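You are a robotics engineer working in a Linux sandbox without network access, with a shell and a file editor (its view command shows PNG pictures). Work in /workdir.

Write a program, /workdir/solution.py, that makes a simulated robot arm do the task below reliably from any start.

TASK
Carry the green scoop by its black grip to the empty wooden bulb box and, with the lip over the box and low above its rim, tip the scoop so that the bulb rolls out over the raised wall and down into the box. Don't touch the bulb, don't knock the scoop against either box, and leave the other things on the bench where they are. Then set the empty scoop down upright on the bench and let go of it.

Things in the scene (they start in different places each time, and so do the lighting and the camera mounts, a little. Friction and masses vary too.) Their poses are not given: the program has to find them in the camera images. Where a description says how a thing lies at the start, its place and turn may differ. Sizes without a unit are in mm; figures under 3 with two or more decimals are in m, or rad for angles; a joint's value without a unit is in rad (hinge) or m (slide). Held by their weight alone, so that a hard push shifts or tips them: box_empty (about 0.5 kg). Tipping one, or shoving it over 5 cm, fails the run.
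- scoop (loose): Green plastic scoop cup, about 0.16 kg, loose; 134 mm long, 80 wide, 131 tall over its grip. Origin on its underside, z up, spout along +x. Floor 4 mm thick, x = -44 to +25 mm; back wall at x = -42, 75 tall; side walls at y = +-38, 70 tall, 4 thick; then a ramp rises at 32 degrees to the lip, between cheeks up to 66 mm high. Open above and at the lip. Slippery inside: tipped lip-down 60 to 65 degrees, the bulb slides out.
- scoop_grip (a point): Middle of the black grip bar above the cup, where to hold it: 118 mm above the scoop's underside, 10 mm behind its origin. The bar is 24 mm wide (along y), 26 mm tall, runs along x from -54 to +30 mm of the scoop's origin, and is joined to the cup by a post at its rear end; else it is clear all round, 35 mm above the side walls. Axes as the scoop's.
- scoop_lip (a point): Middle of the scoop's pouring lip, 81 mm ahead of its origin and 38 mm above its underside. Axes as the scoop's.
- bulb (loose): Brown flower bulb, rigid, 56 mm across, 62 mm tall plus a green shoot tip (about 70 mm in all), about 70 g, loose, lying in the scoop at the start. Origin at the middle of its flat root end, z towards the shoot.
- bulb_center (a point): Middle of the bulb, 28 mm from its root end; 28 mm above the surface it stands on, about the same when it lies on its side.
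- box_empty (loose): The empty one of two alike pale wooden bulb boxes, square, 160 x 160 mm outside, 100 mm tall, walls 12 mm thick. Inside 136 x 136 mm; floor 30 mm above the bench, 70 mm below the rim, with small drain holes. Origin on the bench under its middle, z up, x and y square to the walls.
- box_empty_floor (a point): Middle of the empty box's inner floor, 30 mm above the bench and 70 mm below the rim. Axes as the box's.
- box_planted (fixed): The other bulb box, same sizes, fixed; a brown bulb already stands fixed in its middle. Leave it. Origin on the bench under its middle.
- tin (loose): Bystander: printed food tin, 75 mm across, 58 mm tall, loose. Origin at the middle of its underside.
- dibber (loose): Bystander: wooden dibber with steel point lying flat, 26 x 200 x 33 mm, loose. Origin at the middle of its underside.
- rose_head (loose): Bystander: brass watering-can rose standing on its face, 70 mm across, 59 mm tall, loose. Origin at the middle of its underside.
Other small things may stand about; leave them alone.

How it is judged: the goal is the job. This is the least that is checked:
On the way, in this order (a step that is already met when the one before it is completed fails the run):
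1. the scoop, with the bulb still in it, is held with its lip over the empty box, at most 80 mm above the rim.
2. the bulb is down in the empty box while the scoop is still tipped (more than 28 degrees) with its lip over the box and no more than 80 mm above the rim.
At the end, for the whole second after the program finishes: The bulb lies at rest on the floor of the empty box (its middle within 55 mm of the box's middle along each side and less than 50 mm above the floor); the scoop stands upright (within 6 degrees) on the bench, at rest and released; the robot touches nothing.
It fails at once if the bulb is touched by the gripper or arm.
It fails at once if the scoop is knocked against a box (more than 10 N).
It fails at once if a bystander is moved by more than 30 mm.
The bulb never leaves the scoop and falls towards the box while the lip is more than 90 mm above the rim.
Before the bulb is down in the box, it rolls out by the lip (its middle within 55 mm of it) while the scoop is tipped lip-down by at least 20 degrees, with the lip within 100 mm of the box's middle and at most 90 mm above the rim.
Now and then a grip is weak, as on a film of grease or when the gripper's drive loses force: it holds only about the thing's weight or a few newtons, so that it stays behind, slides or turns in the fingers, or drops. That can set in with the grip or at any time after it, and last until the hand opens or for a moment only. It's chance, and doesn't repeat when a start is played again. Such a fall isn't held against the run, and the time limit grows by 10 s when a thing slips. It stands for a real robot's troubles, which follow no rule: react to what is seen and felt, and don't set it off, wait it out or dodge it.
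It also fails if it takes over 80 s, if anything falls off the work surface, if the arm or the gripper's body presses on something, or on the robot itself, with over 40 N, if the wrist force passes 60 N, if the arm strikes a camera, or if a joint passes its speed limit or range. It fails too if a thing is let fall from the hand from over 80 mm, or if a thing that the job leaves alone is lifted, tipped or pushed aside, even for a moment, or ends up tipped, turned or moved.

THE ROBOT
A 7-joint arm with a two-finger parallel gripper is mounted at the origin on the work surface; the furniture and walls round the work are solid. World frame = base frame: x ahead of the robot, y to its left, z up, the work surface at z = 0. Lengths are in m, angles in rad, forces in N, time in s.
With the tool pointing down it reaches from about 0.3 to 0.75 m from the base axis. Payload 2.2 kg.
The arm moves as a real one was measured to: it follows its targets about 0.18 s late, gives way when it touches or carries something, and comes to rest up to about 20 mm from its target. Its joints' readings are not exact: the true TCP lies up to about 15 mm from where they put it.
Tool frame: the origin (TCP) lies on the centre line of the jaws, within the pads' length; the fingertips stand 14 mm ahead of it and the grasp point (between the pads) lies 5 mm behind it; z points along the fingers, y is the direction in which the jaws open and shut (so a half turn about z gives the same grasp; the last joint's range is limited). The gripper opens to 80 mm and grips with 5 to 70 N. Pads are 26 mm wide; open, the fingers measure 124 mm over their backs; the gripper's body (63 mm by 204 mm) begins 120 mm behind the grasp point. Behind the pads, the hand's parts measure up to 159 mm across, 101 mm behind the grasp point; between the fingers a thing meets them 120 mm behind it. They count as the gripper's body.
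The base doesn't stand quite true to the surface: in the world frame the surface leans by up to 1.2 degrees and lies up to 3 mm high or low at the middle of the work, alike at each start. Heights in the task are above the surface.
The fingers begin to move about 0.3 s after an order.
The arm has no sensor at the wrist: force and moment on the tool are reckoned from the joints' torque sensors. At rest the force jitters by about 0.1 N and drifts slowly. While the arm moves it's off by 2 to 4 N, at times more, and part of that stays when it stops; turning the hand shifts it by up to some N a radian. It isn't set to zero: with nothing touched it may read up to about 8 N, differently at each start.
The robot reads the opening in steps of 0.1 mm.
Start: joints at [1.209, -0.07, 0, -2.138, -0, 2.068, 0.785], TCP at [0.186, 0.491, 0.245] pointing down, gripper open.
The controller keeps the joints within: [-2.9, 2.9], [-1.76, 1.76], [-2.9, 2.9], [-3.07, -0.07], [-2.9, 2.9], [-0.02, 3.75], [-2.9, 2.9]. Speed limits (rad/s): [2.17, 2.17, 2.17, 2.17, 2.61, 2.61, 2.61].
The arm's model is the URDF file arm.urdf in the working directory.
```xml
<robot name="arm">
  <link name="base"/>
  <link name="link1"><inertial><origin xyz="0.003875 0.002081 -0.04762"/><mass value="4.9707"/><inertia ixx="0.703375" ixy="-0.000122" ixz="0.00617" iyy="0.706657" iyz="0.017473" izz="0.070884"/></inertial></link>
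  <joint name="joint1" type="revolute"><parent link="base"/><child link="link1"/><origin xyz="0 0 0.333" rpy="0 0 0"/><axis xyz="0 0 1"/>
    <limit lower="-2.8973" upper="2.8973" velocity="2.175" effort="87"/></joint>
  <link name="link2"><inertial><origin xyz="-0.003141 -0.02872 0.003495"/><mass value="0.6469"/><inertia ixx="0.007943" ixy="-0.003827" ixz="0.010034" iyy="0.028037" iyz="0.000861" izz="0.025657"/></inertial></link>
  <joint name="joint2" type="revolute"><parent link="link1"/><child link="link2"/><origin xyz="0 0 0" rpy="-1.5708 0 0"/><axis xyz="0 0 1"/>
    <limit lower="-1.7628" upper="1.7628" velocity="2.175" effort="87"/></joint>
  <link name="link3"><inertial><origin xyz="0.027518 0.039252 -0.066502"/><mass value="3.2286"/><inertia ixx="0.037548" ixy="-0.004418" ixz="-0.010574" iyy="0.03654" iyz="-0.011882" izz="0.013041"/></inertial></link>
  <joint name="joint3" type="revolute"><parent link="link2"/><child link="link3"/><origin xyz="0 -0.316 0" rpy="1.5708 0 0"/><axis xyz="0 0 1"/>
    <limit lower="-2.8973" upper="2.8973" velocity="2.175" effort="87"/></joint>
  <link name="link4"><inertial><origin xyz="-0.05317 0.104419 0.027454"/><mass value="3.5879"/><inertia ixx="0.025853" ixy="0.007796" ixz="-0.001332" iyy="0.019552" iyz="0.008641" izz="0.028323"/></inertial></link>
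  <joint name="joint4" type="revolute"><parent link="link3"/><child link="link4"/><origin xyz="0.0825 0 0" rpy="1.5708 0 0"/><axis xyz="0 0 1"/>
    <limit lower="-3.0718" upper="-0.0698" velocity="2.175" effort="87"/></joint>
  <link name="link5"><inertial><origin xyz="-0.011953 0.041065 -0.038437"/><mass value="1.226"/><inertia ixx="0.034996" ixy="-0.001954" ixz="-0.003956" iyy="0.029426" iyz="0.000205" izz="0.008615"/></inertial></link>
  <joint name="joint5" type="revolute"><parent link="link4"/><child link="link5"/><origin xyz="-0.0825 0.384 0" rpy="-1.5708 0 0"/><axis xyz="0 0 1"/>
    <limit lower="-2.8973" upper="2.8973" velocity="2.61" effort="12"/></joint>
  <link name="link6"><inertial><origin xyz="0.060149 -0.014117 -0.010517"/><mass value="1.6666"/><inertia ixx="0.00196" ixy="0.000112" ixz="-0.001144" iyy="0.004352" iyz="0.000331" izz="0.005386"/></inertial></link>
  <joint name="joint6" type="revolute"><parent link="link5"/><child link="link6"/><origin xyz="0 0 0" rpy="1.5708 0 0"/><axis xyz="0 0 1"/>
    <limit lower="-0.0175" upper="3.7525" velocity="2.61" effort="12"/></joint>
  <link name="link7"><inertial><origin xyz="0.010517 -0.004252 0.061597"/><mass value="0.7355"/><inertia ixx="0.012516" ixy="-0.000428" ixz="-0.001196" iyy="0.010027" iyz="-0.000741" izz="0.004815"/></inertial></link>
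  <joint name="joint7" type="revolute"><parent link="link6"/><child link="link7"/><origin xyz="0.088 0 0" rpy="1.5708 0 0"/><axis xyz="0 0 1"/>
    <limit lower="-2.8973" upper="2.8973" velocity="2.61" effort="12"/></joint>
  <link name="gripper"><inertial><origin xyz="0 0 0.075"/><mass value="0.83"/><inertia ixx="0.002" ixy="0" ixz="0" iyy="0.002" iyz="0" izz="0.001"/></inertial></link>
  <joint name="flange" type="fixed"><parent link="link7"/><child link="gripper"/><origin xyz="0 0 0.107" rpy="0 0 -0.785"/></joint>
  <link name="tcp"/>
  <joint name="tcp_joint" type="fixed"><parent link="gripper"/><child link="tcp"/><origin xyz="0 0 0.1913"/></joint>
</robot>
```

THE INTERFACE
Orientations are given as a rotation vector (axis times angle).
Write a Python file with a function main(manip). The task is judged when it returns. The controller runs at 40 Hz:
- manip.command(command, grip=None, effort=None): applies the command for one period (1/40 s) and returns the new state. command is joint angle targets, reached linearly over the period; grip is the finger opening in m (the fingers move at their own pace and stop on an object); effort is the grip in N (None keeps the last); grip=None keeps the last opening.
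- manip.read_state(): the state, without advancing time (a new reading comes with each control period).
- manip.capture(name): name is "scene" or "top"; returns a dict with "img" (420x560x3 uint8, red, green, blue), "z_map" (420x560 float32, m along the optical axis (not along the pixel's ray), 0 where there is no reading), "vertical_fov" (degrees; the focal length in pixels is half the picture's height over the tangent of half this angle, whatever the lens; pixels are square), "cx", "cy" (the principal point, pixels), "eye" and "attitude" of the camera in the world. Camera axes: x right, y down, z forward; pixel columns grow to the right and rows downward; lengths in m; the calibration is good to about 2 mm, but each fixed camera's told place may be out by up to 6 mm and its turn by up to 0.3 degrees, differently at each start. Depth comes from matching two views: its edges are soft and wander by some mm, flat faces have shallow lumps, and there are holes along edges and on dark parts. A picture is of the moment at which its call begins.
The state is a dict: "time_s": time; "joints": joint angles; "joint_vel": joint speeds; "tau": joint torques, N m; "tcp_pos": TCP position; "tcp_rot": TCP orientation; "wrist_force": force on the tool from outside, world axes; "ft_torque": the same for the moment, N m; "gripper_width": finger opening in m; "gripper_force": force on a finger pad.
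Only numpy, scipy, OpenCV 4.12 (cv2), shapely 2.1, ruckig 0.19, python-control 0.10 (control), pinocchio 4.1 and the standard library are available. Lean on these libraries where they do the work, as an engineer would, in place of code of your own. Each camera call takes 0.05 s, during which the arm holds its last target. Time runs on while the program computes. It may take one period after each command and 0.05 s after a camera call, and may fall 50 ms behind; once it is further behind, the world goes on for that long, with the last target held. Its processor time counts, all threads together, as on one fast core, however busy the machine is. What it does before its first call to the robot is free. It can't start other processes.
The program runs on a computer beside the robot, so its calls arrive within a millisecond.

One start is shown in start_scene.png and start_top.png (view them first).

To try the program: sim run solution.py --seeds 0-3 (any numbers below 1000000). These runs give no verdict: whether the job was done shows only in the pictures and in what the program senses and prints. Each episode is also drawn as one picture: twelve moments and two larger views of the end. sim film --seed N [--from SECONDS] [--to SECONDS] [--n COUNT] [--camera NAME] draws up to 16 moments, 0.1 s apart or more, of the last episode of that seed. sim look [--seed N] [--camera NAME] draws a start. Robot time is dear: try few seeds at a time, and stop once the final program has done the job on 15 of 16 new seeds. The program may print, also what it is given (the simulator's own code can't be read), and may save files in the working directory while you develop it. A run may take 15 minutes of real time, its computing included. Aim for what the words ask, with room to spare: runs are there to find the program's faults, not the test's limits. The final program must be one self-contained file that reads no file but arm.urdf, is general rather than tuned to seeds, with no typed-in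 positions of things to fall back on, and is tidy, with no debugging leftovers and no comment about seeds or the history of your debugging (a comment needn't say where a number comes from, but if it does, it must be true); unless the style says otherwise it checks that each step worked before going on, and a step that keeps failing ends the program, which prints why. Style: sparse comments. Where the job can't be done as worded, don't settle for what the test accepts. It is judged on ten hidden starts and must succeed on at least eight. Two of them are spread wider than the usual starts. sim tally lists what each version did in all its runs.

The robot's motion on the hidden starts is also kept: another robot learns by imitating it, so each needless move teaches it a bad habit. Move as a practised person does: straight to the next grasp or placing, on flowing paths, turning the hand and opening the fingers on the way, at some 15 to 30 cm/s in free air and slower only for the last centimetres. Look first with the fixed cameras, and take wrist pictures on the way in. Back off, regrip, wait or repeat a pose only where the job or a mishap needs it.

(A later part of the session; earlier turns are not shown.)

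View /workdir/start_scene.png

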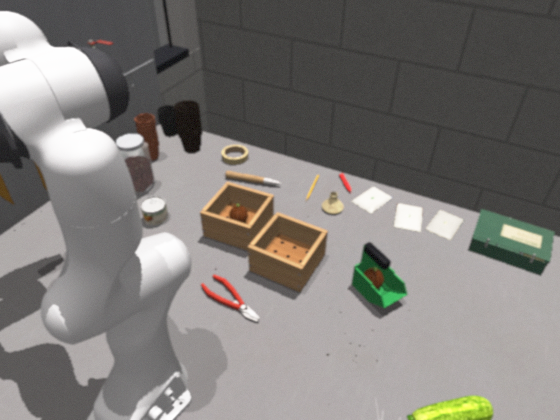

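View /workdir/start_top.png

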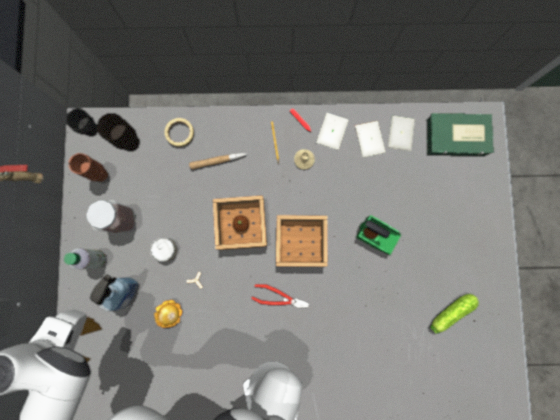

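```bash
cd /workdir; cat > ed.py <<'E'
s=open('solution.py').read()
def rep(a,b):
    global s
    assert s.count(a)==1,a
    s=s.replace(a,b)
def between(a,b,new):
    global s
    i=s.index(a);j=s.index(b,i);s=s[:i]+new+s[j:]
def save(): open('solution.py','w').write(s)
E
python3 - <<'E'
exec(open('ed.py').read())
rep("LEANS = (0.45, 0.2)","LEANS = (0.45, 0.22, 0.0)")
rep("""        self.low, self.high = self.model.lowerPositionLimit, self.model.upperPositionLimit
""","""        self.low, self.high = self.model.lowerPositionLimit.copy(), self.model.upperPositionLimit.copy()
        self.high[3] = -0.55  # short of the stretched elbow's singularity
""")
rep("step.clip(-0.5, 0.5), self.low","step * min(1, stride / max(abs(step).max(), 1e-9)), self.low")
rep("def solve(self, T, q, rounds=2, settle=0.1):","def solve(self, T, q, rounds=4, settle=0.6, stride=0.6):")
rep("self.chain.solve(T, path[-1], 4, 0.6)","self.chain.solve(T, path[-1])")
rep("self.q_goal, 4, 0.6)","self.q_goal)")
rep("""        self.t += min(max(state["time_s"] - self.state["time_s"], 0.0), 0.075)
        self.q = self.chain.solve(self.bench @ from_coords(self.reference(self.t + DT)), self.q)
""","""        skipped = np.clip(state["time_s"] - self.state["time_s"], 0.0, 0.075)
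        self.t += skipped
        T = self.bench @ from_coords(self.reference(self.t + DT))
        self.q = self.chain.solve(T, self.q, 3, 0.07, MAX_JOINT_RATE * (DT + skipped) / 3)
""")
rep("SPEED, TURN_RATE, JOINT_RATE = 0.29, 1.3, 1.3","SPEED, TURN_RATE, JOINT_RATE, MAX_JOINT_RATE = 0.29, 1.3, 1.2, 1.7")
rep("        return travel + 10 * max(0.22 - margin, 0) + 100 * max(0.17 - gap, 0)","        stretch = max(path[1:, 3].max() + 1.15, 0)\n        return travel + 10 * (max(0.22 - margin, 0) + stretch) + 100 * max(0.17 - gap, 0)")
rep("for coming near the joint limits or tall things","for coming near joint limits, full stretch or tall things")
between("        options = []\n        for rank, lean","        cost, *choice","""        rise = np.r_[0, 0, max(CARRY_HEIGHT - apply(scoop, GRIP)[2], 0.05), 0, 0, 0]
        options = []
        for rank, lean in enumerate(LEANS):
            lean = np.clip(pitch, lean, 0.9) if pitch > -0.3 else max(pitch + 0.3, -0.9)
            for flip in (0, np.pi):
                held = inv(pose(GRIP, 0, -lean) @ pose(-GRASP_DEPTH * UP, flip))
                nearest = self.hand_for(scoop, held, x0[3])
                for spin in (0, -2 * np.pi * np.sign(nearest[3] - x0[3])):
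                    x = nearest + [0, 0, 0, spin, 0, 0]
                    reach = self.arm.rehearse(self.arm.q, x0, x + rise, 8)
                    if reach is None:
                        continue
                    cost = self.path_cost(reach) + self.path_cost(self.arm.rehearse(reach[-1], x + rise, x, 2))
                    more, heading, turn = self.plan_pour(reach[-1], x + rise, scoop, held) if pouring else (0, 0, 0)
                    options.append((cost + more + 0.4 * abs(x[3] - x0[3]) + 2 * rank, held, x[3], heading, turn))
""")
rep("cost, *choice = min(options, key=lambda o: o[0])","cost, *choice = min(options, key=lambda o: o[0], default=[np.inf])")
rep("STANDOFF = 0.08","GRASP_DEPTH = 0.006\nSTANDOFF = 0.08")
between("        standoff = STANDOFF +","        arm.run(arrival - 0.15)","""        grasp = self.hand_for(scoop, held, yaw)
        hover = grasp.copy()
        hover[2] = max(grasp[2], GRIP[2]) + STANDOFF
        arrival = arm.move(hover)
        arm.move(grasp, overlap=0.45, speed=0.12)
""")
rep("arm.run(arm.end - 0.1)\n        arm.opening = 0.0","arm.run(arm.end - 0.3)\n        arm.opening = 0.0")
between("    def holding(self):","        if self.arm.state[\"gripper_force\"] <","""    def feel_drop(self):
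        if self.arm.state["gripper_width"] < 0.008:
            raise Slip("the hand is empty")

    def feel_grip(self):
        self.feel_drop()
        if not 0.016 < self.arm.state["gripper_width"] < 0.032:
            raise Slip("the grip is not square between the fingers")
""")
between("    def feel_drop(self):\n        if not self.holding","    def touch_down","")
between("        back = from_coords(arm.goal)","        arm.finish()\n\n    def survey","        arm.move(arm.goal + [0, 0, STANDOFF, 0, 0, 0], overlap=0.2, speed=0.2)\n")
between("        if not arm.run(arm.t + 0.4, lambda: any","    def choose_spot",'''        if arm.run(arm.t + 0.4, lambda: any(bulb_in_box([self.look(n)[0]], self.scene.box) for n in CAMERAS)):
            self.sight_scoop()
        else:
            self.check_scoop()
            arm.run(arm.move(aim(POUR_TILT + EXTRA_TILT)) + 0.6)

''')
rep("POUR_TILT + 0.1)","POUR_TILT + EXTRA_TILT)")
rep("POUR_TILT = np.radians(70)","POUR_TILT, EXTRA_TILT = np.radians([70, 7])")
between("            low = arm.move(above(0.012)","        self.touch_down(","""            arm.run(arm.move(above(0.012), overlap=0.5, speed=0.2) - 0.55)
            for _ in range(3):
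                self.sight_scoop()
                askew = tilt_of(from_coords(arm.goal) @ self.held) > 0.15
                arm.amend(above(0.012), 0.5)
                arm.run(arm.end + (arm.DELAY if askew else -0.2))
                if not askew:
                    break
""")
# crop in-flight pictures
between("    def __init__(self, shot, frame=np.eye(4)):","        self.eye = T[:3, 3]",'''    def __init__(self, shot, frame=np.eye(4), around=None):
        rows, columns = shot["z_map"].shape
        f = rows / 2 / np.tan(np.radians(shot["vertical_fov"]) / 2)
        T = pose(shot["eye"])
        T[:3, :3] = rot(shot["attitude"])
        T = frame @ T
        u = ((np.arange(columns) - shot["cx"]) / f).astype(np.float32)
        v = ((np.arange(rows) - shot["cy"]) / f).astype(np.float32)
        z, image = np.asarray(shot["z_map"], np.float32), shot["img"]
        if around is not None:
            c = apply(inv(T), around)
            i, j = np.searchsorted(v, c[1] / c[2]), np.searchsorted(u, c[0] / c[2])
            i, j = np.s_[max(i - 90, 0):i + 90, max(j - 90, 0):j + 90]
            u, v, z, image = u[j], v[i], z[i, j], image[i, j]
''')
rep('cv2.cvtColor(shot["img"], cv2.COLOR_RGB2HSV)','cv2.cvtColor(image, cv2.COLOR_RGB2HSV)')
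rep('"""One picture as points, with masks by colour."""','"""A picture, or the part of it around a point, as points with masks by colour."""')
between("    def look(self, name):","    def hand_for",'''    def look(self, name):
        """A view of the hand's surroundings, and the hand's pose in it."""
        shot, H = self.arm.capture(name)
        return View(shot, self.scene.frames[name], H[:3, 3] - 0.04 * UP), pose(self.offset) @ H

''')
rep("views = self.look_round()","views = [View(self.arm.capture(n)[0], self.scene.frames[n]) for n in CAMERAS]")
save()
E
cat > off3.py <<'E'
# kinematic dry run of the planner over widely spread synthetic layouts
exec(open('off.py').read().split('ims=[]')[0])
rng=np.random.default_rng(0)
d=pickle.load(open('data/s3.pkl','rb'));j=S.Job(M(d));sc,_=S.find_scoop(j.scene.views);j.scene.vacate(sc);j.home=sc
class K:
    def __init__(s,q): s.q=q;s.t=0;s.v=0
    def read_state(s): return dict(time_s=s.t,joints=s.q,wrist_force=np.zeros(3))
    def command(s,*a): s.t+=.025;return s.read_state()
bad=0
for k in range(int(sys.argv[1])):
    while 1:
        p=rng.uniform([.3,-.52],[.68,-.15]);b=rng.uniform([.36,-.25],[.68,.3])
        if np.linalg.norm(p-b)>.19 and np.linalg.norm(p)<.74 and np.linalg.norm(b)<.73: break
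    sc=S.pose([*p,0],rng.uniform(-3.14,3.14));j.scene.box=S.pose([*b,0]);j.home=sc
    a=j.arm=S.Arm(K(d['state']['joints']),j.chain,j.scene.bench);t0=time.process_time()
    try: held,yaw,h,turn=j.plan(sc,True)
    except S.Failure as f: print(k,p,b,S.coords(sc)[3],f);bad+=1;continue
    tp=time.process_time()-t0;j.held=held
    g=j.hand_for(sc,held,yaw);a.move(g+[0,0,.08,0,0,0]);a.move(g,.45,.12);j.lift()
    a.move(j.hand_for(j.pour_pose(h,0),held,yaw+turn),.45);a.move(j.hand_for(j.pour_pose(h,S.POUR_TILT),held,yaw+turn),.25,turn_rate=.7)
    R=[]
    def w(): R.append(np.r_[a.q,abs(a.bench@S.from_coords(a.reference(a.t))-j.chain.hand(a.q))[:3,3].max(),j.scene.tall.query(S.apply(np.linalg.inv(a.bench),j.chain.skeleton(a.q)[12:]))[0].min()])
    a.watch=w;a.finish();t0=time.process_time()
    try: spot,y=j.choose_spot()
    except S.Failure as f: print(k,p,b,f);bad+=1;continue
    ts=time.process_time()-t0
    a.move(j.hand_for(S.pose(.132*S.UP)@spot,held,y),turn_rate=1.);a.move(j.hand_for(spot,held,y),.5,.2);a.finish()
    R=np.array(R);v=abs(np.diff(R[:,:7],axis=0)).max()*40;m=np.minimum(R[:,:7]-j.chain.low,j.chain.high-R[:,:7]).min()
    flag=v>1.6 or R[:,7].max()>.003 or m<.1 or R[:,8].min()<.13
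    if flag or k<8: print(k,p,b,'lean %.2f turn %.1f T %.1f v %.2f err %.1f margin %.2f q4 %.2f gap %.2f cpu %.2f %.3f'%(S.tilt_of(held),turn,a.t,v,R[:,7].max()*1e3,m,R[:,3].max(),R[:,8].min(),tp,ts),'<<<' if flag else '')
print('bad',bad)
E
OMP_NUM_THREADS=1 OPENBLAS_NUM_THREADS=1 python3 off3.py 200
```

```text
0 [ 0.54 -0.42] [ 0.37 -0.24] lean 0.00 turn -0.3 T 12.2 v 1.19 err 0.0 margin 0.34 q4 -1.47 gap 0.13 cpu 0.19 0.057 <<<
1 [ 0.65 -0.3 ] [0.59 0.05] lean 0.00 turn -0.3 T 12.3 v 1.23 err 0.0 margin 0.52 q4 -1.30 gap 0.13 cpu 0.11 0.058 <<<
2 [ 0.58 -0.46] [0.64 0.05] lean 0.45 turn 0.0 T 13.5 v 1.02 err 0.0 margin 0.59 q4 -1.29 gap 0.13 cpu 0.25 0.060 <<<
3 [ 0.46 -0.51] [0.4  0.12] lean 0.45 turn 1.0 T 13.5 v 1.15 err 0.0 margin 0.39 q4 -1.29 gap 0.13 cpu 0.27 0.056 <<<
4 [ 0.56 -0.28] [ 0.58 -0.04] lean 0.45 turn 0.7 T 11.9 v 1.09 err 0.0 margin 0.66 q4 -1.57 gap 0.12 cpu 0.21 0.060 <<<
5 [ 0.57 -0.33] [0.46 0.02] lean 0.22 turn -0.3 T 12.3 v 1.20 err 0.0 margin 0.45 q4 -1.19 gap 0.13 cpu 0.20 0.062 <<<
6 [ 0.53 -0.39] [0.49 0.24] lean 0.22 turn 0.0 T 14.1 v 1.15 err 0.0 margin 0.56 q4 -1.60 gap 0.12 cpu 0.28 0.059 <<<
7 [ 0.54 -0.49] [0.63 0.18] lean 0.45 turn 0.3 T 14.2 v 0.97 err 0.0 margin 0.61 q4 -1.43 gap 0.12 cpu 0.25 0.059 <<<
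8 [ 0.45 -0.45] [0.39 0.07] lean 0.45 turn 0.0 T 13.5 v 1.05 err 0.0 margin 0.45 q4 -2.13 gap 0.12 cpu 0.28 0.061 <<<
9 [ 0.56 -0.45] [ 0.66 -0.05] lean 0.45 turn 0.7 T 13.0 v 1.12 err 0.0 margin 0.51 q4 -1.06 gap 0.12 cpu 0.23 0.057 <<<
11 [ 0.47 -0.24] [0.52 0.04] lean 0.45 turn 0.0 T 11.4 v 1.23 err 0.0 margin 0.41 q4 -1.76 gap 0.13 cpu 0.30 0.059 <<<
12 [ 0.46 -0.25] [0.59 0.26] lean 0.45 turn 1.4 T 13.1 v 0.77 err 0.0 margin 0.68 q4 -1.40 gap 0.12 cpu 0.20 0.059 <<<
13 [ 0.67 -0.19] [0.62 0.01] lean 0.45 turn 0.0 T 11.7 v 1.10 err 0.0 margin 0.75 q4 -1.42 gap 0.11 cpu 0.27 0.124 <<<
14 [ 0.6  -0.18] [0.45 0.05] lean 0.45 turn -0.7 T 12.3 v 1.12 err 0.0 margin 0.20 q4 -1.98 gap 0.13 cpu 0.53 0.077 <<<
15 [ 0.31 -0.25] [0.37 0.17] lean 0.00 turn -0.3 T 12.6 v 1.08 err 0.0 margin 0.33 q4 -1.54 gap 0.10 cpu 0.24 0.089 <<<
16 [ 0.43 -0.36] [0.67 0.06] lean 0.45 turn 0.0 T 12.9 v 1.10 err 0.0 margin 0.57 q4 -1.28 gap 0.12 cpu 0.37 0.115 <<<
17 [ 0.41 -0.3 ] [0.54 0.2 ] lean 0.45 turn 1.4 T 12.6 v 0.83 err 0.0 margin 0.28 q4 -1.60 gap 0.12 cpu 0.36 0.101 <<<
18 [ 0.41 -0.37] [0.62 0.09] lean 0.45 turn 1.7 T 13.0 v 1.09 err 0.0 margin 0.68 q4 -1.24 gap 0.12 cpu 0.42 0.090 <<<
19 [ 0.44 -0.32] [0.55 0.22] lean 0.45 turn 1.0 T 13.2 v 0.89 err 0.0 margin 0.66 q4 -1.73 gap 0.12 cpu 0.39 0.091 <<<
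20 [ 0.45 -0.18] [0.37 0.2 ] lean 0.22 turn 0.0 T 12.3 v 0.96 err 0.0 margin 0.34 q4 -1.83 gap 0.12 cpu 0.38 0.093 <<<
21 [ 0.55 -0.42] [0.58 0.27] lean 0.45 turn 1.4 T 14.3 v 0.90 err 0.0 margin 0.64 q4 -1.32 gap 0.12 cpu 0.34 0.081 <<<
22 [ 0.4 -0.2] [0.64 0.03] lean 0.45 turn -0.3 T 12.1 v 1.03 err 0.0 margin 0.22 q4 -1.32 gap 0.11 cpu 0.42 0.106 <<<
23 [ 0.61 -0.27] [0.67 0.26] lean 0.22 turn 3.5 T 14.0 v 0.94 err 0.0 margin 0.55 q4 -1.10 gap 0.13 cpu 0.42 0.102 <<<
25 [ 0.52 -0.45] [0.53 0.04] lean 0.45 turn 0.7 T 13.3 v 1.15 err 0.0 margin 0.64 q4 -1.19 gap 0.12 cpu 0.38 0.109 <<<
26 [ 0.67 -0.3 ] [ 0.46 -0.15] lean 0.45 turn 0.3 T 12.2 v 1.17 err 0.0 margin 0.42 q4 -1.21 gap 0.13 cpu 0.48 0.089 <<<
27 [ 0.37 -0.31] [0.55 0.28] lean 0.45 turn 1.7 T 13.8 v 0.79 err 0.0 margin 0.62 q4 -1.49 gap 0.11 cpu 0.31 0.093 <<<
28 [ 0.49 -0.24] [ 0.42 -0.04] lean 0.45 turn 1.0 T 11.8 v 1.11 err 0.0 margin 0.57 q4 -1.69 gap 0.12 cpu 0.24 0.081 <<<
29 [ 0.48 -0.18] [0.61 0.25] lean 0.22 turn 1.0 T 12.6 v 0.79 err 0.0 margin 0.59 q4 -1.39 gap 0.12 cpu 0.28 0.086 <<<
30 [ 0.33 -0.49] [0.64 0.1 ] lean 0.45 turn 1.7 T 13.6 v 0.95 err 0.0 margin 0.32 q4 -1.48 gap 0.13 cpu 0.40 0.118 <<<
31 [ 0.36 -0.27] [0.46 0.14] lean 0.22 turn -0.3 T 12.4 v 1.17 err 0.0 margin 0.31 q4 -1.46 gap 0.12 cpu 0.45 0.118 <<<
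32 [ 0.49 -0.23] [0.39 0.07] lean 0.45 turn 0.3 T 12.0 v 1.09 err 0.0 margin 0.48 q4 -2.12 gap 0.12 cpu 0.44 0.067 <<<
33 [ 0.61 -0.34] [ 0.68 -0.15] lean 0.00 turn 1.4 T 12.1 v 0.99 err 0.0 margin 0.50 q4 -1.26 gap 0.13 cpu 0.26 0.115 <<<
35 [ 0.42 -0.15] [0.61 0.02] lean 0.00 turn -1.0 T 11.6 v 1.19 err 0.0 margin 0.36 q4 -1.42 gap 0.12 cpu 0.57 0.129 <<<
36 [ 0.6 -0.4] [ 0.61 -0.13] lean 0.45 turn -0.7 T 12.8 v 1.13 err 0.0 margin 0.56 q4 -1.39 gap 0.13 cpu 0.45 0.120 <<<
37 [ 0.46 -0.32] [ 0.4  -0.03] lean 0.45 turn 1.4 T 12.2 v 1.14 err 0.0 margin 0.50 q4 -1.53 gap 0.12 cpu 0.44 0.131 <<<
39 [ 0.67 -0.21] [0.5  0.29] lean 0.00 turn 1.7 T 13.6 v 1.08 err 0.0 margin 0.62 q4 -1.35 gap 0.12 cpu 0.24 0.092 <<<
40 [ 0.49 -0.24] [0.65 0.01] lean 0.45 turn -0.7 T 11.8 v 1.23 err 0.0 margin 0.44 q4 -1.44 gap 0.13 cpu 0.54 0.133 <<<
41 [ 0.57 -0.41] [0.61 0.06] lean 0.22 turn 1.0 T 13.2 v 1.03 err 0.0 margin 0.58 q4 -1.25 gap 0.13 cpu 0.35 0.134 <<<
42 [ 0.45 -0.49] [ 0.51 -0.01] lean 0.45 turn 1.7 T 13.2 v 1.08 err 0.0 margin 0.31 q4 -1.84 gap 0.12 cpu 0.37 0.119 <<<
43 [ 0.52 -0.47] [0.66 0.13] lean 0.00 turn 0.0 T 13.4 v 0.97 err 0.0 margin 0.51 q4 -1.34 gap 0.13 cpu 0.18 0.112 <<<
45 [ 0.61 -0.32] [0.62 0.3 ] lean 0.00 turn -0.3 T 14.1 v 0.90 err 0.0 margin 0.21 q4 -1.30 gap 0.13 cpu 0.45 0.105 <<<
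46 [ 0.36 -0.38] [ 0.6  -0.01] lean 0.45 turn 0.7 T 12.2 v 1.22 err 0.0 margin 0.32 q4 -1.41 gap 0.12 cpu 0.48 0.123 <<<
47 [ 0.63 -0.31] [0.52 0.24] lean 0.00 turn 1.0 T 13.7 v 1.01 err 0.0 margin 0.52 q4 -1.40 gap 0.13 cpu 0.21 0.125 <<<
49 [ 0.43 -0.17] [0.42 0.03] lean 0.45 turn 1.4 T 11.4 v 1.09 err 0.0 margin 0.58 q4 -1.94 gap 0.11 cpu 0.51 0.115 <<<
50 [ 0.36 -0.19] [0.61 0.06] lean 0.45 turn 0.3 T 11.8 v 1.06 err 0.0 margin 0.36 q4 -1.60 gap 0.10 cpu 0.44 0.136 <<<
51 [ 0.51 -0.52] [0.59 0.14] lean 0.22 turn 1.0 T 13.8 v 1.11 err 0.0 margin 0.45 q4 -1.17 gap 0.13 cpu 0.55 0.135 <<<
52 [ 0.53 -0.49] [0.44 0.07] lean 0.45 turn -0.3 T 13.7 v 1.07 err 0.0 margin 0.20 q4 -1.99 gap 0.13 cpu 0.63 0.127 <<<
53 [ 0.68 -0.18] [0.41 0.07] lean 0.45 turn 0.3 T 11.9 v 1.07 err 0.0 margin 0.49 q4 -1.46 gap 0.12 cpu 0.60 0.120 <<<
54 [ 0.35 -0.4 ] [0.59 0.25] lean 0.45 turn 0.0 T 14.7 v 1.17 err 0.0 margin 0.28 q4 -1.36 gap 0.11 cpu 0.53 0.121 <<<
55 [ 0.39 -0.22] [0.55 0.01] lean 0.45 turn 0.0 T 11.7 v 1.10 err 0.0 margin 0.38 q4 -1.85 gap 0.11 cpu 0.54 0.107 <<<
56 [ 0.33 -0.51] [ 0.55 -0.14] lean 0.45 turn 1.4 T 13.3 v 1.14 err 0.0 margin 0.63 q4 -1.36 gap 0.12 cpu 0.29 0.113 <<<
57 [ 0.34 -0.35] [ 0.49 -0.12] lean 0.45 turn 0.0 T 11.8 v 1.05 err 0.0 margin 0.41 q4 -1.84 gap 0.12 cpu 0.46 0.109 <<<
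59 [ 0.46 -0.5 ] [0.42 0.27] lean 0.45 turn -1.0 T 15.3 v 1.16 err 0.0 margin 0.32 q4 -1.25 gap 0.12 cpu 0.35 0.111 <<<
60 [ 0.62 -0.22] [0.49 0.01] lean 0.22 turn 0.0 T 11.5 v 1.13 err 0.0 margin 0.51 q4 -1.33 gap 0.13 cpu 0.55 0.123 <<<
62 [ 0.46 -0.37] [0.42 0.27] lean 0.45 turn -0.7 T 14.1 v 1.17 err 0.0 margin 0.35 q4 -1.30 gap 0.12 cpu 0.50 0.134 <<<
63 [ 0.3 -0.4] [ 0.68 -0.1 ] lean 0.45 turn -0.7 T 12.5 v 1.13 err 0.0 margin 0.46 q4 -1.23 gap 0.12 cpu 0.44 0.124 <<<
64 [ 0.37 -0.3 ] [0.67 0.14] lean 0.22 turn 1.7 T 13.0 v 0.96 err 0.0 margin 0.60 q4 -1.18 gap 0.11 cpu 0.48 0.103 <<<
65 [ 0.52 -0.16] [0.63 0.18] lean 0.22 turn -0.3 T 11.9 v 1.24 err 0.0 margin 0.47 q4 -1.29 gap 0.13 cpu 0.33 0.133 <<<
66 [ 0.54 -0.39] [ 0.53 -0.13] lean 0.22 turn 0.0 T 11.8 v 1.10 err 0.0 margin 0.46 q4 -1.30 gap 0.13 cpu 0.47 0.110 <<<
67 [ 0.36 -0.31] [0.53 0.12] lean 0.45 turn 0.0 T 12.3 v 1.10 err 0.0 margin 0.41 q4 -1.79 gap 0.12 cpu 0.48 0.113 <<<
68 [ 0.34 -0.29] [0.49 0.09] lean 0.45 turn 0.3 T 12.0 v 1.03 err 0.0 margin 0.38 q4 -1.83 gap 0.12 cpu 0.38 0.102 <<<
69 [ 0.52 -0.25] [0.53 0.  ] lean 0.45 turn 0.0 T 11.8 v 1.06 err 0.0 margin 0.59 q4 -1.81 gap 0.12 cpu 0.47 0.075 <<<
70 [ 0.39 -0.26] [ 0.58 -0.14] lean 0.45 turn 1.4 T 11.7 v 1.09 err 0.0 margin 0.72 q4 -1.56 gap 0.11 cpu 0.34 0.118 <<<
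71 [ 0.56 -0.32] [0.63 0.02] lean 0.45 turn 1.7 T 12.7 v 1.07 err 0.0 margin 0.30 q4 -1.56 gap 0.13 cpu 0.25 0.097 <<<
72 [ 0.4  -0.46] [0.59 0.21] lean 0.45 turn 1.0 T 14.0 v 1.01 err 0.0 margin 0.38 q4 -1.26 gap 0.12 cpu 0.49 0.119 <<<
73 [ 0.44 -0.31] [0.54 0.27] lean 0.22 turn -0.3 T 13.6 v 0.94 err 0.0 margin 0.22 q4 -1.61 gap 0.12 cpu 0.36 0.063 <<<
74 [ 0.36 -0.2 ] [ 0.65 -0.22] lean 0.45 turn 0.0 T 11.9 v 1.08 err 0.0 margin 0.42 q4 -1.28 gap 0.10 cpu 0.29 0.129 <<<
75 [ 0.34 -0.33] [ 0.62 -0.13] lean 0.45 turn 1.0 T 12.3 v 1.09 err 0.0 margin 0.69 q4 -1.42 gap 0.11 cpu 0.39 0.135 <<<
76 [ 0.51 -0.45] [0.38 0.18] lean 0.00 turn 0.7 T 13.4 v 1.22 err 0.0 margin 0.21 q4 -1.51 gap 0.12 cpu 0.42 0.076 <<<
77 [ 0.45 -0.41] [ 0.45 -0.05] lean 0.45 turn 1.0 T 12.1 v 1.05 err 0.0 margin 0.33 q4 -1.97 gap 0.12 cpu 0.45 0.139 <<<
78 [ 0.5  -0.39] [0.56 0.12] lean 0.45 turn 1.0 T 12.8 v 0.91 err 0.0 margin 0.33 q4 -1.46 gap 0.13 cpu 0.45 0.114 <<<
79 [ 0.45 -0.29] [ 0.55 -0.06] lean 0.45 turn 0.0 T 11.9 v 1.02 err 0.0 margin 0.49 q4 -1.51 gap 0.12 cpu 0.44 0.098 <<<
80 [ 0.51 -0.29] [ 0.56 -0.04] lean 0.45 turn 0.7 T 11.2 v 1.22 err 0.0 margin 0.31 q4 -1.53 gap 0.13 cpu 0.47 0.122 <<<
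81 [ 0.63 -0.17] [ 0.44 -0.24] lean 0.22 turn 1.0 T 12.0 v 1.20 err 0.0 margin 0.49 q4 -1.90 gap 0.12 cpu 0.54 0.078 <<<
82 [ 0.37 -0.16] [0.65 0.28] lean 0.22 turn 1.4 T 13.4 v 1.08 err 0.0 margin 0.28 q4 -1.14 gap 0.11 cpu 0.32 0.137 <<<
83 [ 0.37 -0.41] [ 0.54 -0.17] lean 0.45 turn 1.0 T 12.5 v 1.13 err 0.0 margin 0.67 q4 -1.67 gap 0.12 cpu 0.25 0.116 <<<
84 [ 0.57 -0.34] [0.68 0.18] lean 0.22 turn 0.0 T 13.0 v 1.17 err 0.0 margin 0.29 q4 -0.84 gap 0.13 cpu 0.30 0.119 <<<
85 [ 0.4  -0.46] [ 0.42 -0.01] lean 0.45 turn 1.4 T 12.6 v 1.05 err 0.0 margin 0.33 q4 -1.94 gap 0.13 cpu 0.47 0.114 <<<
86 [ 0.37 -0.23] [ 0.64 -0.08] lean 0.22 turn 1.4 T 11.9 v 1.04 err 0.0 margin 0.30 q4 -1.46 gap 0.11 cpu 0.32 0.135 <<<
87 [ 0.53 -0.25] [ 0.41 -0.1 ] lean 0.45 turn 0.0 T 11.2 v 1.12 err 0.0 margin 0.38 q4 -1.74 gap 0.13 cpu 0.59 0.106 <<<
88 [ 0.42 -0.43] [ 0.57 -0.1 ] lean 0.22 turn -0.7 T 12.3 v 1.11 err 0.0 margin 0.48 q4 -1.53 gap 0.12 cpu 0.51 0.091 <<<
89 [ 0.4  -0.27] [0.54 0.1 ] lean 0.45 turn -0.7 T 12.2 v 1.22 err 0.0 margin 0.47 q4 -1.74 gap 0.12 cpu 0.57 0.083 <<<
90 [ 0.36 -0.46] [ 0.4  -0.21] lean 0.45 turn 0.7 T 11.9 v 1.19 err 0.0 margin 0.33 q4 -2.13 gap 0.13 cpu 0.50 0.073 <<<
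91 [ 0.48 -0.44] [ 0.47 -0.13] lean 0.45 turn -0.3 T 12.6 v 1.15 err 0.0 margin 0.58 q4 -2.03 gap 0.12 cpu 0.62 0.143 <<<
93 [ 0.6 -0.3] [ 0.4 -0.2] lean 0.45 turn -0.7 T 11.8 v 1.19 err 0.0 margin 0.59 q4 -2.06 gap 0.13 cpu 0.52 0.094 <<<
95 [ 0.48 -0.26] [0.46 0.24] lean 0.45 turn 1.0 T 12.9 v 1.05 err 0.0 margin 0.39 q4 -1.47 gap 0.12 cpu 0.45 0.100 <<<
96 [ 0.3  -0.25] [0.58 0.11] lean 0.45 turn 0.3 T 12.2 v 1.03 err 0.0 margin 0.37 q4 -1.56 gap 0.11 cpu 0.50 0.109 <<<
97 [ 0.52 -0.48] [ 0.57 -0.25] lean 0.45 turn 0.0 T 12.5 v 1.05 err 0.0 margin 0.63 q4 -1.47 gap 0.12 cpu 0.46 0.123 <<<
98 [ 0.46 -0.38] [ 0.4  -0.02] lean 0.45 turn 0.7 T 12.4 v 1.19 err 0.0 margin 0.35 q4 -1.93 gap 0.13 cpu 0.56 0.126 <<<
99 [ 0.55 -0.24] [0.41 0.13] lean 0.45 turn 0.0 T 12.8 v 1.06 err 0.0 margin 0.38 q4 -2.06 gap 0.12 cpu 0.64 0.098 <<<
100 [ 0.65 -0.24] [0.45 0.27] lean 0.00 turn 1.0 T 14.1 v 1.23 err 0.0 margin 0.32 q4 -1.44 gap 0.12 cpu 0.34 0.118 <<<
101 [ 0.37 -0.43] [0.59 0.04] lean 0.45 turn 1.7 T 12.8 v 1.00 err 0.0 margin 0.29 q4 -1.65 gap 0.12 cpu 0.39 0.112 <<<
102 [ 0.61 -0.35] [0.64 0.08] lean 0.00 turn 0.0 T 12.4 v 0.98 err 0.0 margin 0.51 q4 -1.38 gap 0.13 cpu 0.25 0.111 <<<
103 [ 0.37 -0.4 ] [0.48 0.02] lean 0.45 turn 1.4 T 12.5 v 1.22 err 0.0 margin 0.27 q4 -1.79 gap 0.12 cpu 0.31 0.106 <<<
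104 [ 0.33 -0.52] [ 0.45 -0.03] lean 0.45 turn 1.4 T 13.6 v 1.18 err 0.0 margin 0.59 q4 -1.33 gap 0.11 cpu 0.35 0.128 <<<
105 [ 0.33 -0.23] [ 0.51 -0.18] lean 0.22 turn -0.7 T 11.8 v 1.14 err 0.0 margin 0.13 q4 -1.50 gap 0.11 cpu 0.57 0.125 <<<
106 [ 0.44 -0.43] [ 0.45 -0.02] lean 0.22 turn 1.7 T 13.0 v 1.04 err 0.0 margin 0.59 q4 -1.51 gap 0.12 cpu 0.55 0.127 <<<
107 [ 0.31 -0.27] [0.43 0.07] lean 0.45 turn 0.0 T 11.9 v 1.10 err 0.0 margin 0.46 q4 -2.10 gap 0.11 cpu 0.60 0.120 <<<
108 [ 0.43 -0.43] [0.59 0.01] lean 0.45 turn 0.7 T 13.1 v 1.07 err 0.0 margin 0.64 q4 -1.71 gap 0.12 cpu 0.53 0.139 <<<
109 [ 0.33 -0.25] [0.64 0.24] lean 0.00 turn -1.4 T 13.5 v 1.20 err 0.0 margin 0.25 q4 -1.39 gap 0.11 cpu 0.40 0.123 <<<
110 [ 0.36 -0.44] [0.51 0.22] lean 0.45 turn 1.0 T 13.8 v 0.88 err 0.0 margin 0.37 q4 -1.59 gap 0.12 cpu 0.51 0.070 <<<
111 [ 0.4  -0.24] [0.5  0.29] lean 0.22 turn -1.0 T 14.4 v 1.21 err 0.0 margin 0.34 q4 -1.52 gap 0.12 cpu 0.48 0.109 <<<
112 [ 0.49 -0.45] [ 0.66 -0.14] lean 0.45 turn 1.0 T 12.1 v 1.09 err 0.0 margin 0.35 q4 -1.17 gap 0.13 cpu 0.37 0.139 <<<
114 [ 0.66 -0.25] [0.65 0.27] lean 0.00 turn 3.1 T 14.0 v 1.01 err 0.0 margin 0.57 q4 -1.21 gap 0.12 cpu 0.25 0.119 <<<
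115 [ 0.35 -0.47] [ 0.56 -0.1 ] lean 0.45 turn 1.7 T 13.3 v 1.18 err 0.0 margin 0.27 q4 -1.52 gap 0.12 cpu 0.51 0.071 <<<
116 [ 0.37 -0.24] [ 0.63 -0.18] lean 0.45 turn 1.0 T 11.9 v 1.08 err 0.0 margin 0.18 q4 -1.30 gap 0.12 cpu 0.33 0.137 <<<
117 [ 0.45 -0.23] [0.51 0.15] lean 0.45 turn 1.0 T 11.8 v 0.92 err 0.0 margin 0.26 q4 -1.65 gap 0.12 cpu 0.38 0.072 <<<
118 [ 0.37 -0.23] [0.45 0.06] lean 0.45 turn 0.7 T 11.4 v 1.05 err 0.0 margin 0.32 q4 -1.85 gap 0.12 cpu 0.56 0.090 <<<
119 [ 0.38 -0.51] [0.68 0.2 ] lean 0.22 turn 1.0 T 14.6 v 0.98 err 0.0 margin 0.57 q4 -1.18 gap 0.12 cpu 0.40 0.090 <<<
121 [ 0.42 -0.25] [ 0.63 -0.07] lean 0.45 turn 0.7 T 11.7 v 1.09 err 0.0 margin 0.67 q4 -1.34 gap 0.11 cpu 0.42 0.114 <<<
122 [ 0.68 -0.18] [0.45 0.2 ] lean 0.00 turn 1.0 T 12.8 v 1.03 err 0.0 margin 0.64 q4 -1.40 gap 0.12 cpu 0.25 0.112 <<<
123 [ 0.65 -0.23] [ 0.42 -0.09] lean 0.45 turn 1.0 T 11.9 v 1.09 err 0.0 margin 0.40 q4 -1.86 gap 0.13 cpu 0.47 0.115 <<<
124 [ 0.43 -0.52] [ 0.66 -0.12] lean 0.45 turn -0.3 T 13.3 v 1.07 err 0.0 margin 0.58 q4 -1.29 gap 0.12 cpu 0.49 0.112 <<<
125 [ 0.46 -0.36] [0.68 0.22] lean 0.00 turn -2.1 T 14.1 v 1.21 err 0.0 margin 0.30 q4 -1.19 gap 0.12 cpu 0.41 0.113 <<<
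126 [ 0.37 -0.27] [ 0.6  -0.21] lean 0.22 turn -1.0 T 12.2 v 1.19 err 0.0 margin 0.29 q4 -1.38 gap 0.12 cpu 0.51 0.108 <<<
127 [ 0.42 -0.31] [ 0.57 -0.15] lean 0.45 turn 1.4 T 12.3 v 1.11 err 0.0 margin 0.24 q4 -1.65 gap 0.12 cpu 0.39 0.118 <<<
128 [ 0.45 -0.2 ] [0.5  0.24] lean 0.45 turn 1.4 T 12.1 v 0.94 err 0.0 margin 0.26 q4 -1.79 gap 0.12 cpu 0.47 0.115 <<<
129 [ 0.46 -0.43] [0.62 0.1 ] lean 0.45 turn 0.3 T 13.4 v 1.09 err 0.0 margin 0.62 q4 -1.47 gap 0.12 cpu 0.50 0.125 <<<
130 [ 0.35 -0.47] [ 0.65 -0.03] lean 0.45 turn -0.3 T 13.1 v 1.15 err 0.0 margin 0.43 q4 -1.20 gap 0.13 cpu 0.52 0.112 <<<
132 [ 0.32 -0.22] [0.65 0.16] lean 0.00 turn -1.4 T 13.0 v 1.20 err 0.0 margin 0.27 q4 -1.41 gap 0.11 cpu 0.30 0.122 <<<
133 [ 0.42 -0.2 ] [0.36 0.1 ] lean 0.45 turn 0.0 T 11.9 v 1.00 err 0.0 margin 0.37 q4 -2.14 gap 0.11 cpu 0.50 0.116 <<<
134 [ 0.54 -0.43] [0.43 0.09] lean 0.45 turn 1.7 T 12.8 v 1.05 err 0.0 margin 0.33 q4 -1.71 gap 0.13 cpu 0.33 0.100 <<<
135 [ 0.37 -0.19] [0.64 0.05] lean 0.45 turn 0.3 T 11.7 v 1.05 err 0.0 margin 0.37 q4 -1.50 gap 0.11 cpu 0.30 0.082 <<<
136 [ 0.47 -0.22] [0.63 0.17] lean 0.45 turn 0.3 T 12.3 v 0.99 err 0.0 margin 0.61 q4 -1.48 gap 0.12 cpu 0.47 0.114 <<<
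137 [ 0.31 -0.28] [0.49 0.24] lean 0.45 turn 0.0 T 13.3 v 1.22 err 0.0 margin 0.50 q4 -1.67 gap 0.11 cpu 0.61 0.113 <<<
138 [ 0.5  -0.38] [0.59 0.14] lean 0.45 turn 0.7 T 12.8 v 0.97 err 0.0 margin 0.38 q4 -1.57 gap 0.13 cpu 0.51 0.122 <<<
140 [ 0.47 -0.41] [0.53 0.22] lean 0.45 turn 0.7 T 14.0 v 0.91 err 0.0 margin 0.64 q4 -1.65 gap 0.12 cpu 0.53 0.114 <<<
141 [ 0.48 -0.3 ] [0.61 0.27] lean 0.45 turn 1.7 T 13.4 v 1.03 err 0.0 margin 0.30 q4 -1.25 gap 0.13 cpu 0.38 0.115 <<<
142 [ 0.51 -0.46] [ 0.48 -0.09] lean 0.00 turn 1.0 T 12.8 v 1.17 err 0.0 margin 0.50 q4 -1.48 gap 0.13 cpu 0.31 0.120 <<<
144 [ 0.43 -0.52] [0.51 0.08] lean 0.45 turn 1.0 T 14.0 v 1.09 err 0.0 margin 0.65 q4 -1.45 gap 0.12 cpu 0.52 0.117 <<<
145 [ 0.39 -0.22] [ 0.63 -0.04] lean 0.45 turn -0.3 T 11.5 v 1.24 err 0.0 margin 0.44 q4 -1.41 gap 0.12 cpu 0.52 0.120 <<<
146 [ 0.41 -0.26] [ 0.53 -0.01] lean 0.45 turn 0.3 T 11.4 v 0.99 err 0.0 margin 0.33 q4 -1.79 gap 0.12 cpu 0.52 0.120 <<<
147 [ 0.31 -0.46] [0.45 0.12] lean 0.45 turn 0.3 T 13.4 v 1.01 err 0.0 margin 0.40 q4 -1.66 gap 0.12 cpu 0.55 0.113 <<<
149 [ 0.33 -0.24] [0.4  0.12] lean 0.22 turn 0.0 T 12.2 v 1.09 err 0.0 margin 0.14 q4 -1.77 gap 0.11 cpu 0.55 0.112 <<<
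150 [ 0.61 -0.31] [0.4 0.1] lean 0.45 turn 0.3 T 12.8 v 1.10 err 0.0 margin 0.28 q4 -1.45 gap 0.13 cpu 0.52 0.114 <<<
151 [ 0.61 -0.27] [0.66 0.1 ] lean 0.45 turn 0.3 T 12.4 v 1.07 err 0.0 margin 0.65 q4 -1.38 gap 0.13 cpu 0.46 0.114 <<<
152 [ 0.51 -0.51] [0.54 0.22] lean 0.22 turn 1.4 T 14.9 v 1.14 err 0.0 margin 0.55 q4 -1.10 gap 0.12 cpu 0.51 0.115 <<<
153 [ 0.45 -0.46] [ 0.48 -0.24] lean 0.22 turn -0.3 T 11.7 v 1.14 err 0.0 margin 0.48 q4 -1.35 gap 0.12 cpu 0.31 0.118 <<<
154 [ 0.49 -0.36] [0.55 0.22] lean 0.45 turn 0.3 T 13.6 v 0.86 err 0.0 margin 0.56 q4 -1.53 gap 0.12 cpu 0.44 0.067 <<<
155 [ 0.4 -0.5] [ 0.45 -0.21] lean 0.45 turn 0.3 T 12.7 v 1.16 err 0.0 margin 0.57 q4 -1.37 gap 0.12 cpu 0.27 0.086 <<<
156 [ 0.51 -0.45] [0.38 0.25] lean 0.45 turn -1.0 T 14.2 v 1.15 err 0.0 margin 0.25 q4 -1.55 gap 0.12 cpu 0.41 0.118 <<<
157 [ 0.34 -0.16] [0.57 0.15] lean 0.22 turn 1.4 T 11.7 v 1.01 err 0.0 margin 0.14 q4 -1.67 gap 0.12 cpu 0.38 0.094 <<<
158 [ 0.33 -0.21] [ 0.49 -0.03] lean 0.45 turn 0.7 T 11.6 v 1.13 err 0.0 margin 0.48 q4 -1.91 gap 0.10 cpu 0.37 0.092 <<<
159 [ 0.34 -0.33] [0.54 0.04] lean 0.45 turn 0.7 T 12.1 v 1.01 err 0.0 margin 0.31 q4 -1.76 gap 0.12 cpu 0.45 0.095 <<<
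160 [ 0.63 -0.33] [ 0.48 -0.11] lean 0.45 turn -0.3 T 12.3 v 1.12 err 0.0 margin 0.60 q4 -1.86 gap 0.13 cpu 0.37 0.087 <<<
161 [ 0.37 -0.49] [0.47 0.13] lean 0.45 turn 1.0 T 13.4 v 1.06 err 0.0 margin 0.36 q4 -1.85 gap 0.13 cpu 0.42 0.088 <<<
162 [ 0.55 -0.35] [ 0.4  -0.09] lean 0.45 turn 1.4 T 12.6 v 1.18 err 0.0 margin 0.32 q4 -2.12 gap 0.13 cpu 0.26 0.090 <<<
163 [ 0.49 -0.43] [ 0.62 -0.01] lean 0.22 turn -0.3 T 12.6 v 1.10 err 0.0 margin 0.48 q4 -1.25 gap 0.13 cpu 0.27 0.093 <<<
164 [ 0.4  -0.17] [0.4  0.17] lean 0.45 turn -0.3 T 12.6 v 1.20 err 0.0 margin 0.13 q4 -1.65 gap 0.11 cpu 0.42 0.067 <<<
165 [ 0.39 -0.2 ] [0.47 0.26] lean 0.45 turn 2.1 T 12.9 v 1.00 err 0.0 margin 0.73 q4 -1.50 gap 0.11 cpu 0.42 0.064 <<<
166 [ 0.6  -0.37] [0.63 0.  ] lean 0.45 turn 0.7 T 12.7 v 1.14 err 0.0 margin 0.54 q4 -1.09 gap 0.13 cpu 0.26 0.073 <<<
167 [ 0.62 -0.22] [0.4  0.23] lean 0.45 turn -0.3 T 13.4 v 1.22 err 0.0 margin 0.15 q4 -1.64 gap 0.13 cpu 0.26 0.059 <<<
169 [ 0.36 -0.38] [0.63 0.01] lean 0.22 turn -0.3 T 12.9 v 0.93 err 0.0 margin 0.35 q4 -1.26 gap 0.12 cpu 0.29 0.079 <<<
170 [ 0.43 -0.21] [0.51 0.27] lean 0.22 turn -0.3 T 12.9 v 1.01 err 0.0 margin 0.45 q4 -1.54 gap 0.12 cpu 0.32 0.067 <<<
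171 [ 0.35 -0.42] [ 0.64 -0.07] lean 0.45 turn 1.4 T 12.4 v 1.09 err 0.0 margin 0.29 q4 -1.36 gap 0.12 cpu 0.21 0.072 <<<
172 [ 0.36 -0.5 ] [ 0.63 -0.03] lean 0.22 turn -0.7 T 13.2 v 1.07 err 0.0 margin 0.44 q4 -1.46 gap 0.12 cpu 0.30 0.065 <<<
174 [ 0.44 -0.21] [0.51 0.06] lean 0.22 turn -0.3 T 11.6 v 1.08 err 0.0 margin 0.34 q4 -1.59 gap 0.12 cpu 0.31 0.083 <<<
176 [ 0.35 -0.22] [0.47 0.13] lean 0.45 turn 1.7 T 12.2 v 1.09 err 0.0 margin 0.75 q4 -1.94 gap 0.10 cpu 0.34 0.085 <<<
177 [ 0.57 -0.18] [0.36 0.08] lean 0.45 turn 1.0 T 12.1 v 1.07 err 0.0 margin 0.43 q4 -1.49 gap 0.12 cpu 0.22 0.060 <<<
178 [ 0.63 -0.16] [ 0.37 -0.18] lean 0.22 turn -0.3 T 11.7 v 1.15 err 0.0 margin 0.26 q4 -1.39 gap 0.12 cpu 0.30 0.063 <<<
180 [ 0.36 -0.32] [ 0.56 -0.2 ] lean 0.45 turn 0.3 T 11.3 v 1.13 err 0.0 margin 0.33 q4 -1.73 gap 0.12 cpu 0.28 0.061 <<<
181 [ 0.57 -0.44] [ 0.67 -0.06] lean 0.00 turn -0.3 T 12.5 v 1.04 err 0.0 margin 0.50 q4 -1.24 gap 0.13 cpu 0.10 0.063 <<<
182 [ 0.47 -0.23] [0.65 0.25] lean 0.22 turn 3.1 T 13.3 v 0.96 err 0.0 margin 0.59 q4 -1.22 gap 0.12 cpu 0.26 0.066 <<<
183 [ 0.55 -0.24] [ 0.38 -0.1 ] lean 0.45 turn -0.7 T 11.9 v 1.13 err 0.0 margin 0.46 q4 -2.14 gap 0.12 cpu 0.29 0.059 <<<
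184 [ 0.53 -0.17] [0.38 0.05] lean 0.45 turn 0.0 T 11.6 v 1.10 err 0.0 margin 0.29 q4 -2.07 gap 0.13 cpu 0.27 0.062 <<<
185 [ 0.57 -0.22] [0.44 0.22] lean 0.45 turn 0.0 T 13.5 v 1.15 err 0.0 margin 0.31 q4 -1.34 gap 0.13 cpu 0.30 0.064 <<<
186 [ 0.48 -0.47] [ 0.46 -0.04] lean 0.45 turn 0.3 T 13.0 v 1.20 err 0.0 margin 0.40 q4 -1.15 gap 0.13 cpu 0.32 0.061 <<<
187 [ 0.42 -0.32] [0.57 0.18] lean 0.45 turn 0.0 T 13.2 v 0.91 err 0.0 margin 0.48 q4 -1.65 gap 0.12 cpu 0.27 0.061 <<<
188 [ 0.32 -0.43] [0.53 0.23] lean 0.45 turn 1.0 T 14.2 v 1.19 err 0.0 margin 0.38 q4 -1.70 gap 0.12 cpu 0.28 0.062 <<<
189 [ 0.53 -0.51] [ 0.52 -0.07] lean 0.45 turn -0.3 T 13.4 v 1.03 err 0.0 margin 0.24 q4 -1.69 gap 0.13 cpu 0.29 0.056 <<<
190 [ 0.54 -0.42] [0.59 0.13] lean 0.45 turn 2.1 T 13.4 v 1.11 err 0.0 margin 0.32 q4 -1.65 gap 0.13 cpu 0.25 0.059 <<<
192 [ 0.43 -0.31] [0.67 0.18] lean 0.00 turn -1.4 T 13.2 v 1.19 err 0.0 margin 0.18 q4 -1.22 gap 0.12 cpu 0.16 0.065 <<<
193 [ 0.37 -0.42] [0.37 0.07] lean 0.45 turn 2.1 T 13.9 v 1.19 err 0.0 margin 0.26 q4 -2.14 gap 0.12 cpu 0.26 0.059 <<<
194 [ 0.55 -0.32] [ 0.49 -0.06] lean 0.45 turn 1.0 T 12.4 v 1.17 err 0.0 margin 0.57 q4 -1.12 gap 0.12 cpu 0.18 0.096 <<<
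195 [ 0.31 -0.18] [0.46 0.21] lean 0.45 turn 0.0 T 13.4 v 1.19 err 0.0 margin 0.30 q4 -1.25 gap 0.11 cpu 0.39 0.064 <<<
196 [ 0.58 -0.42] [0.52 0.18] lean 0.22 turn 0.3 T 13.6 v 1.18 err 0.0 margin 0.45 q4 -1.16 gap 0.13 cpu 0.30 0.064 <<<
197 [ 0.61 -0.32] [ 0.57 -0.05] lean 0.45 turn 0.0 T 12.2 v 1.13 err 0.0 margin 0.64 q4 -1.50 gap 0.13 cpu 0.26 0.099 <<<
198 [ 0.53 -0.3 ] [0.39 0.08] lean 0.45 turn 0.3 T 12.0 v 1.14 err 0.0 margin 0.40 q4 -1.45 gap 0.13 cpu 0.34 0.079 <<<
199 [ 0.68 -0.28] [0.51 0.06] lean 0.00 turn 1.4 T 12.7 v 1.13 err 0.0 margin 0.58 q4 -1.17 gap 0.12 cpu 0.13 0.063 <<<
bad 0
```

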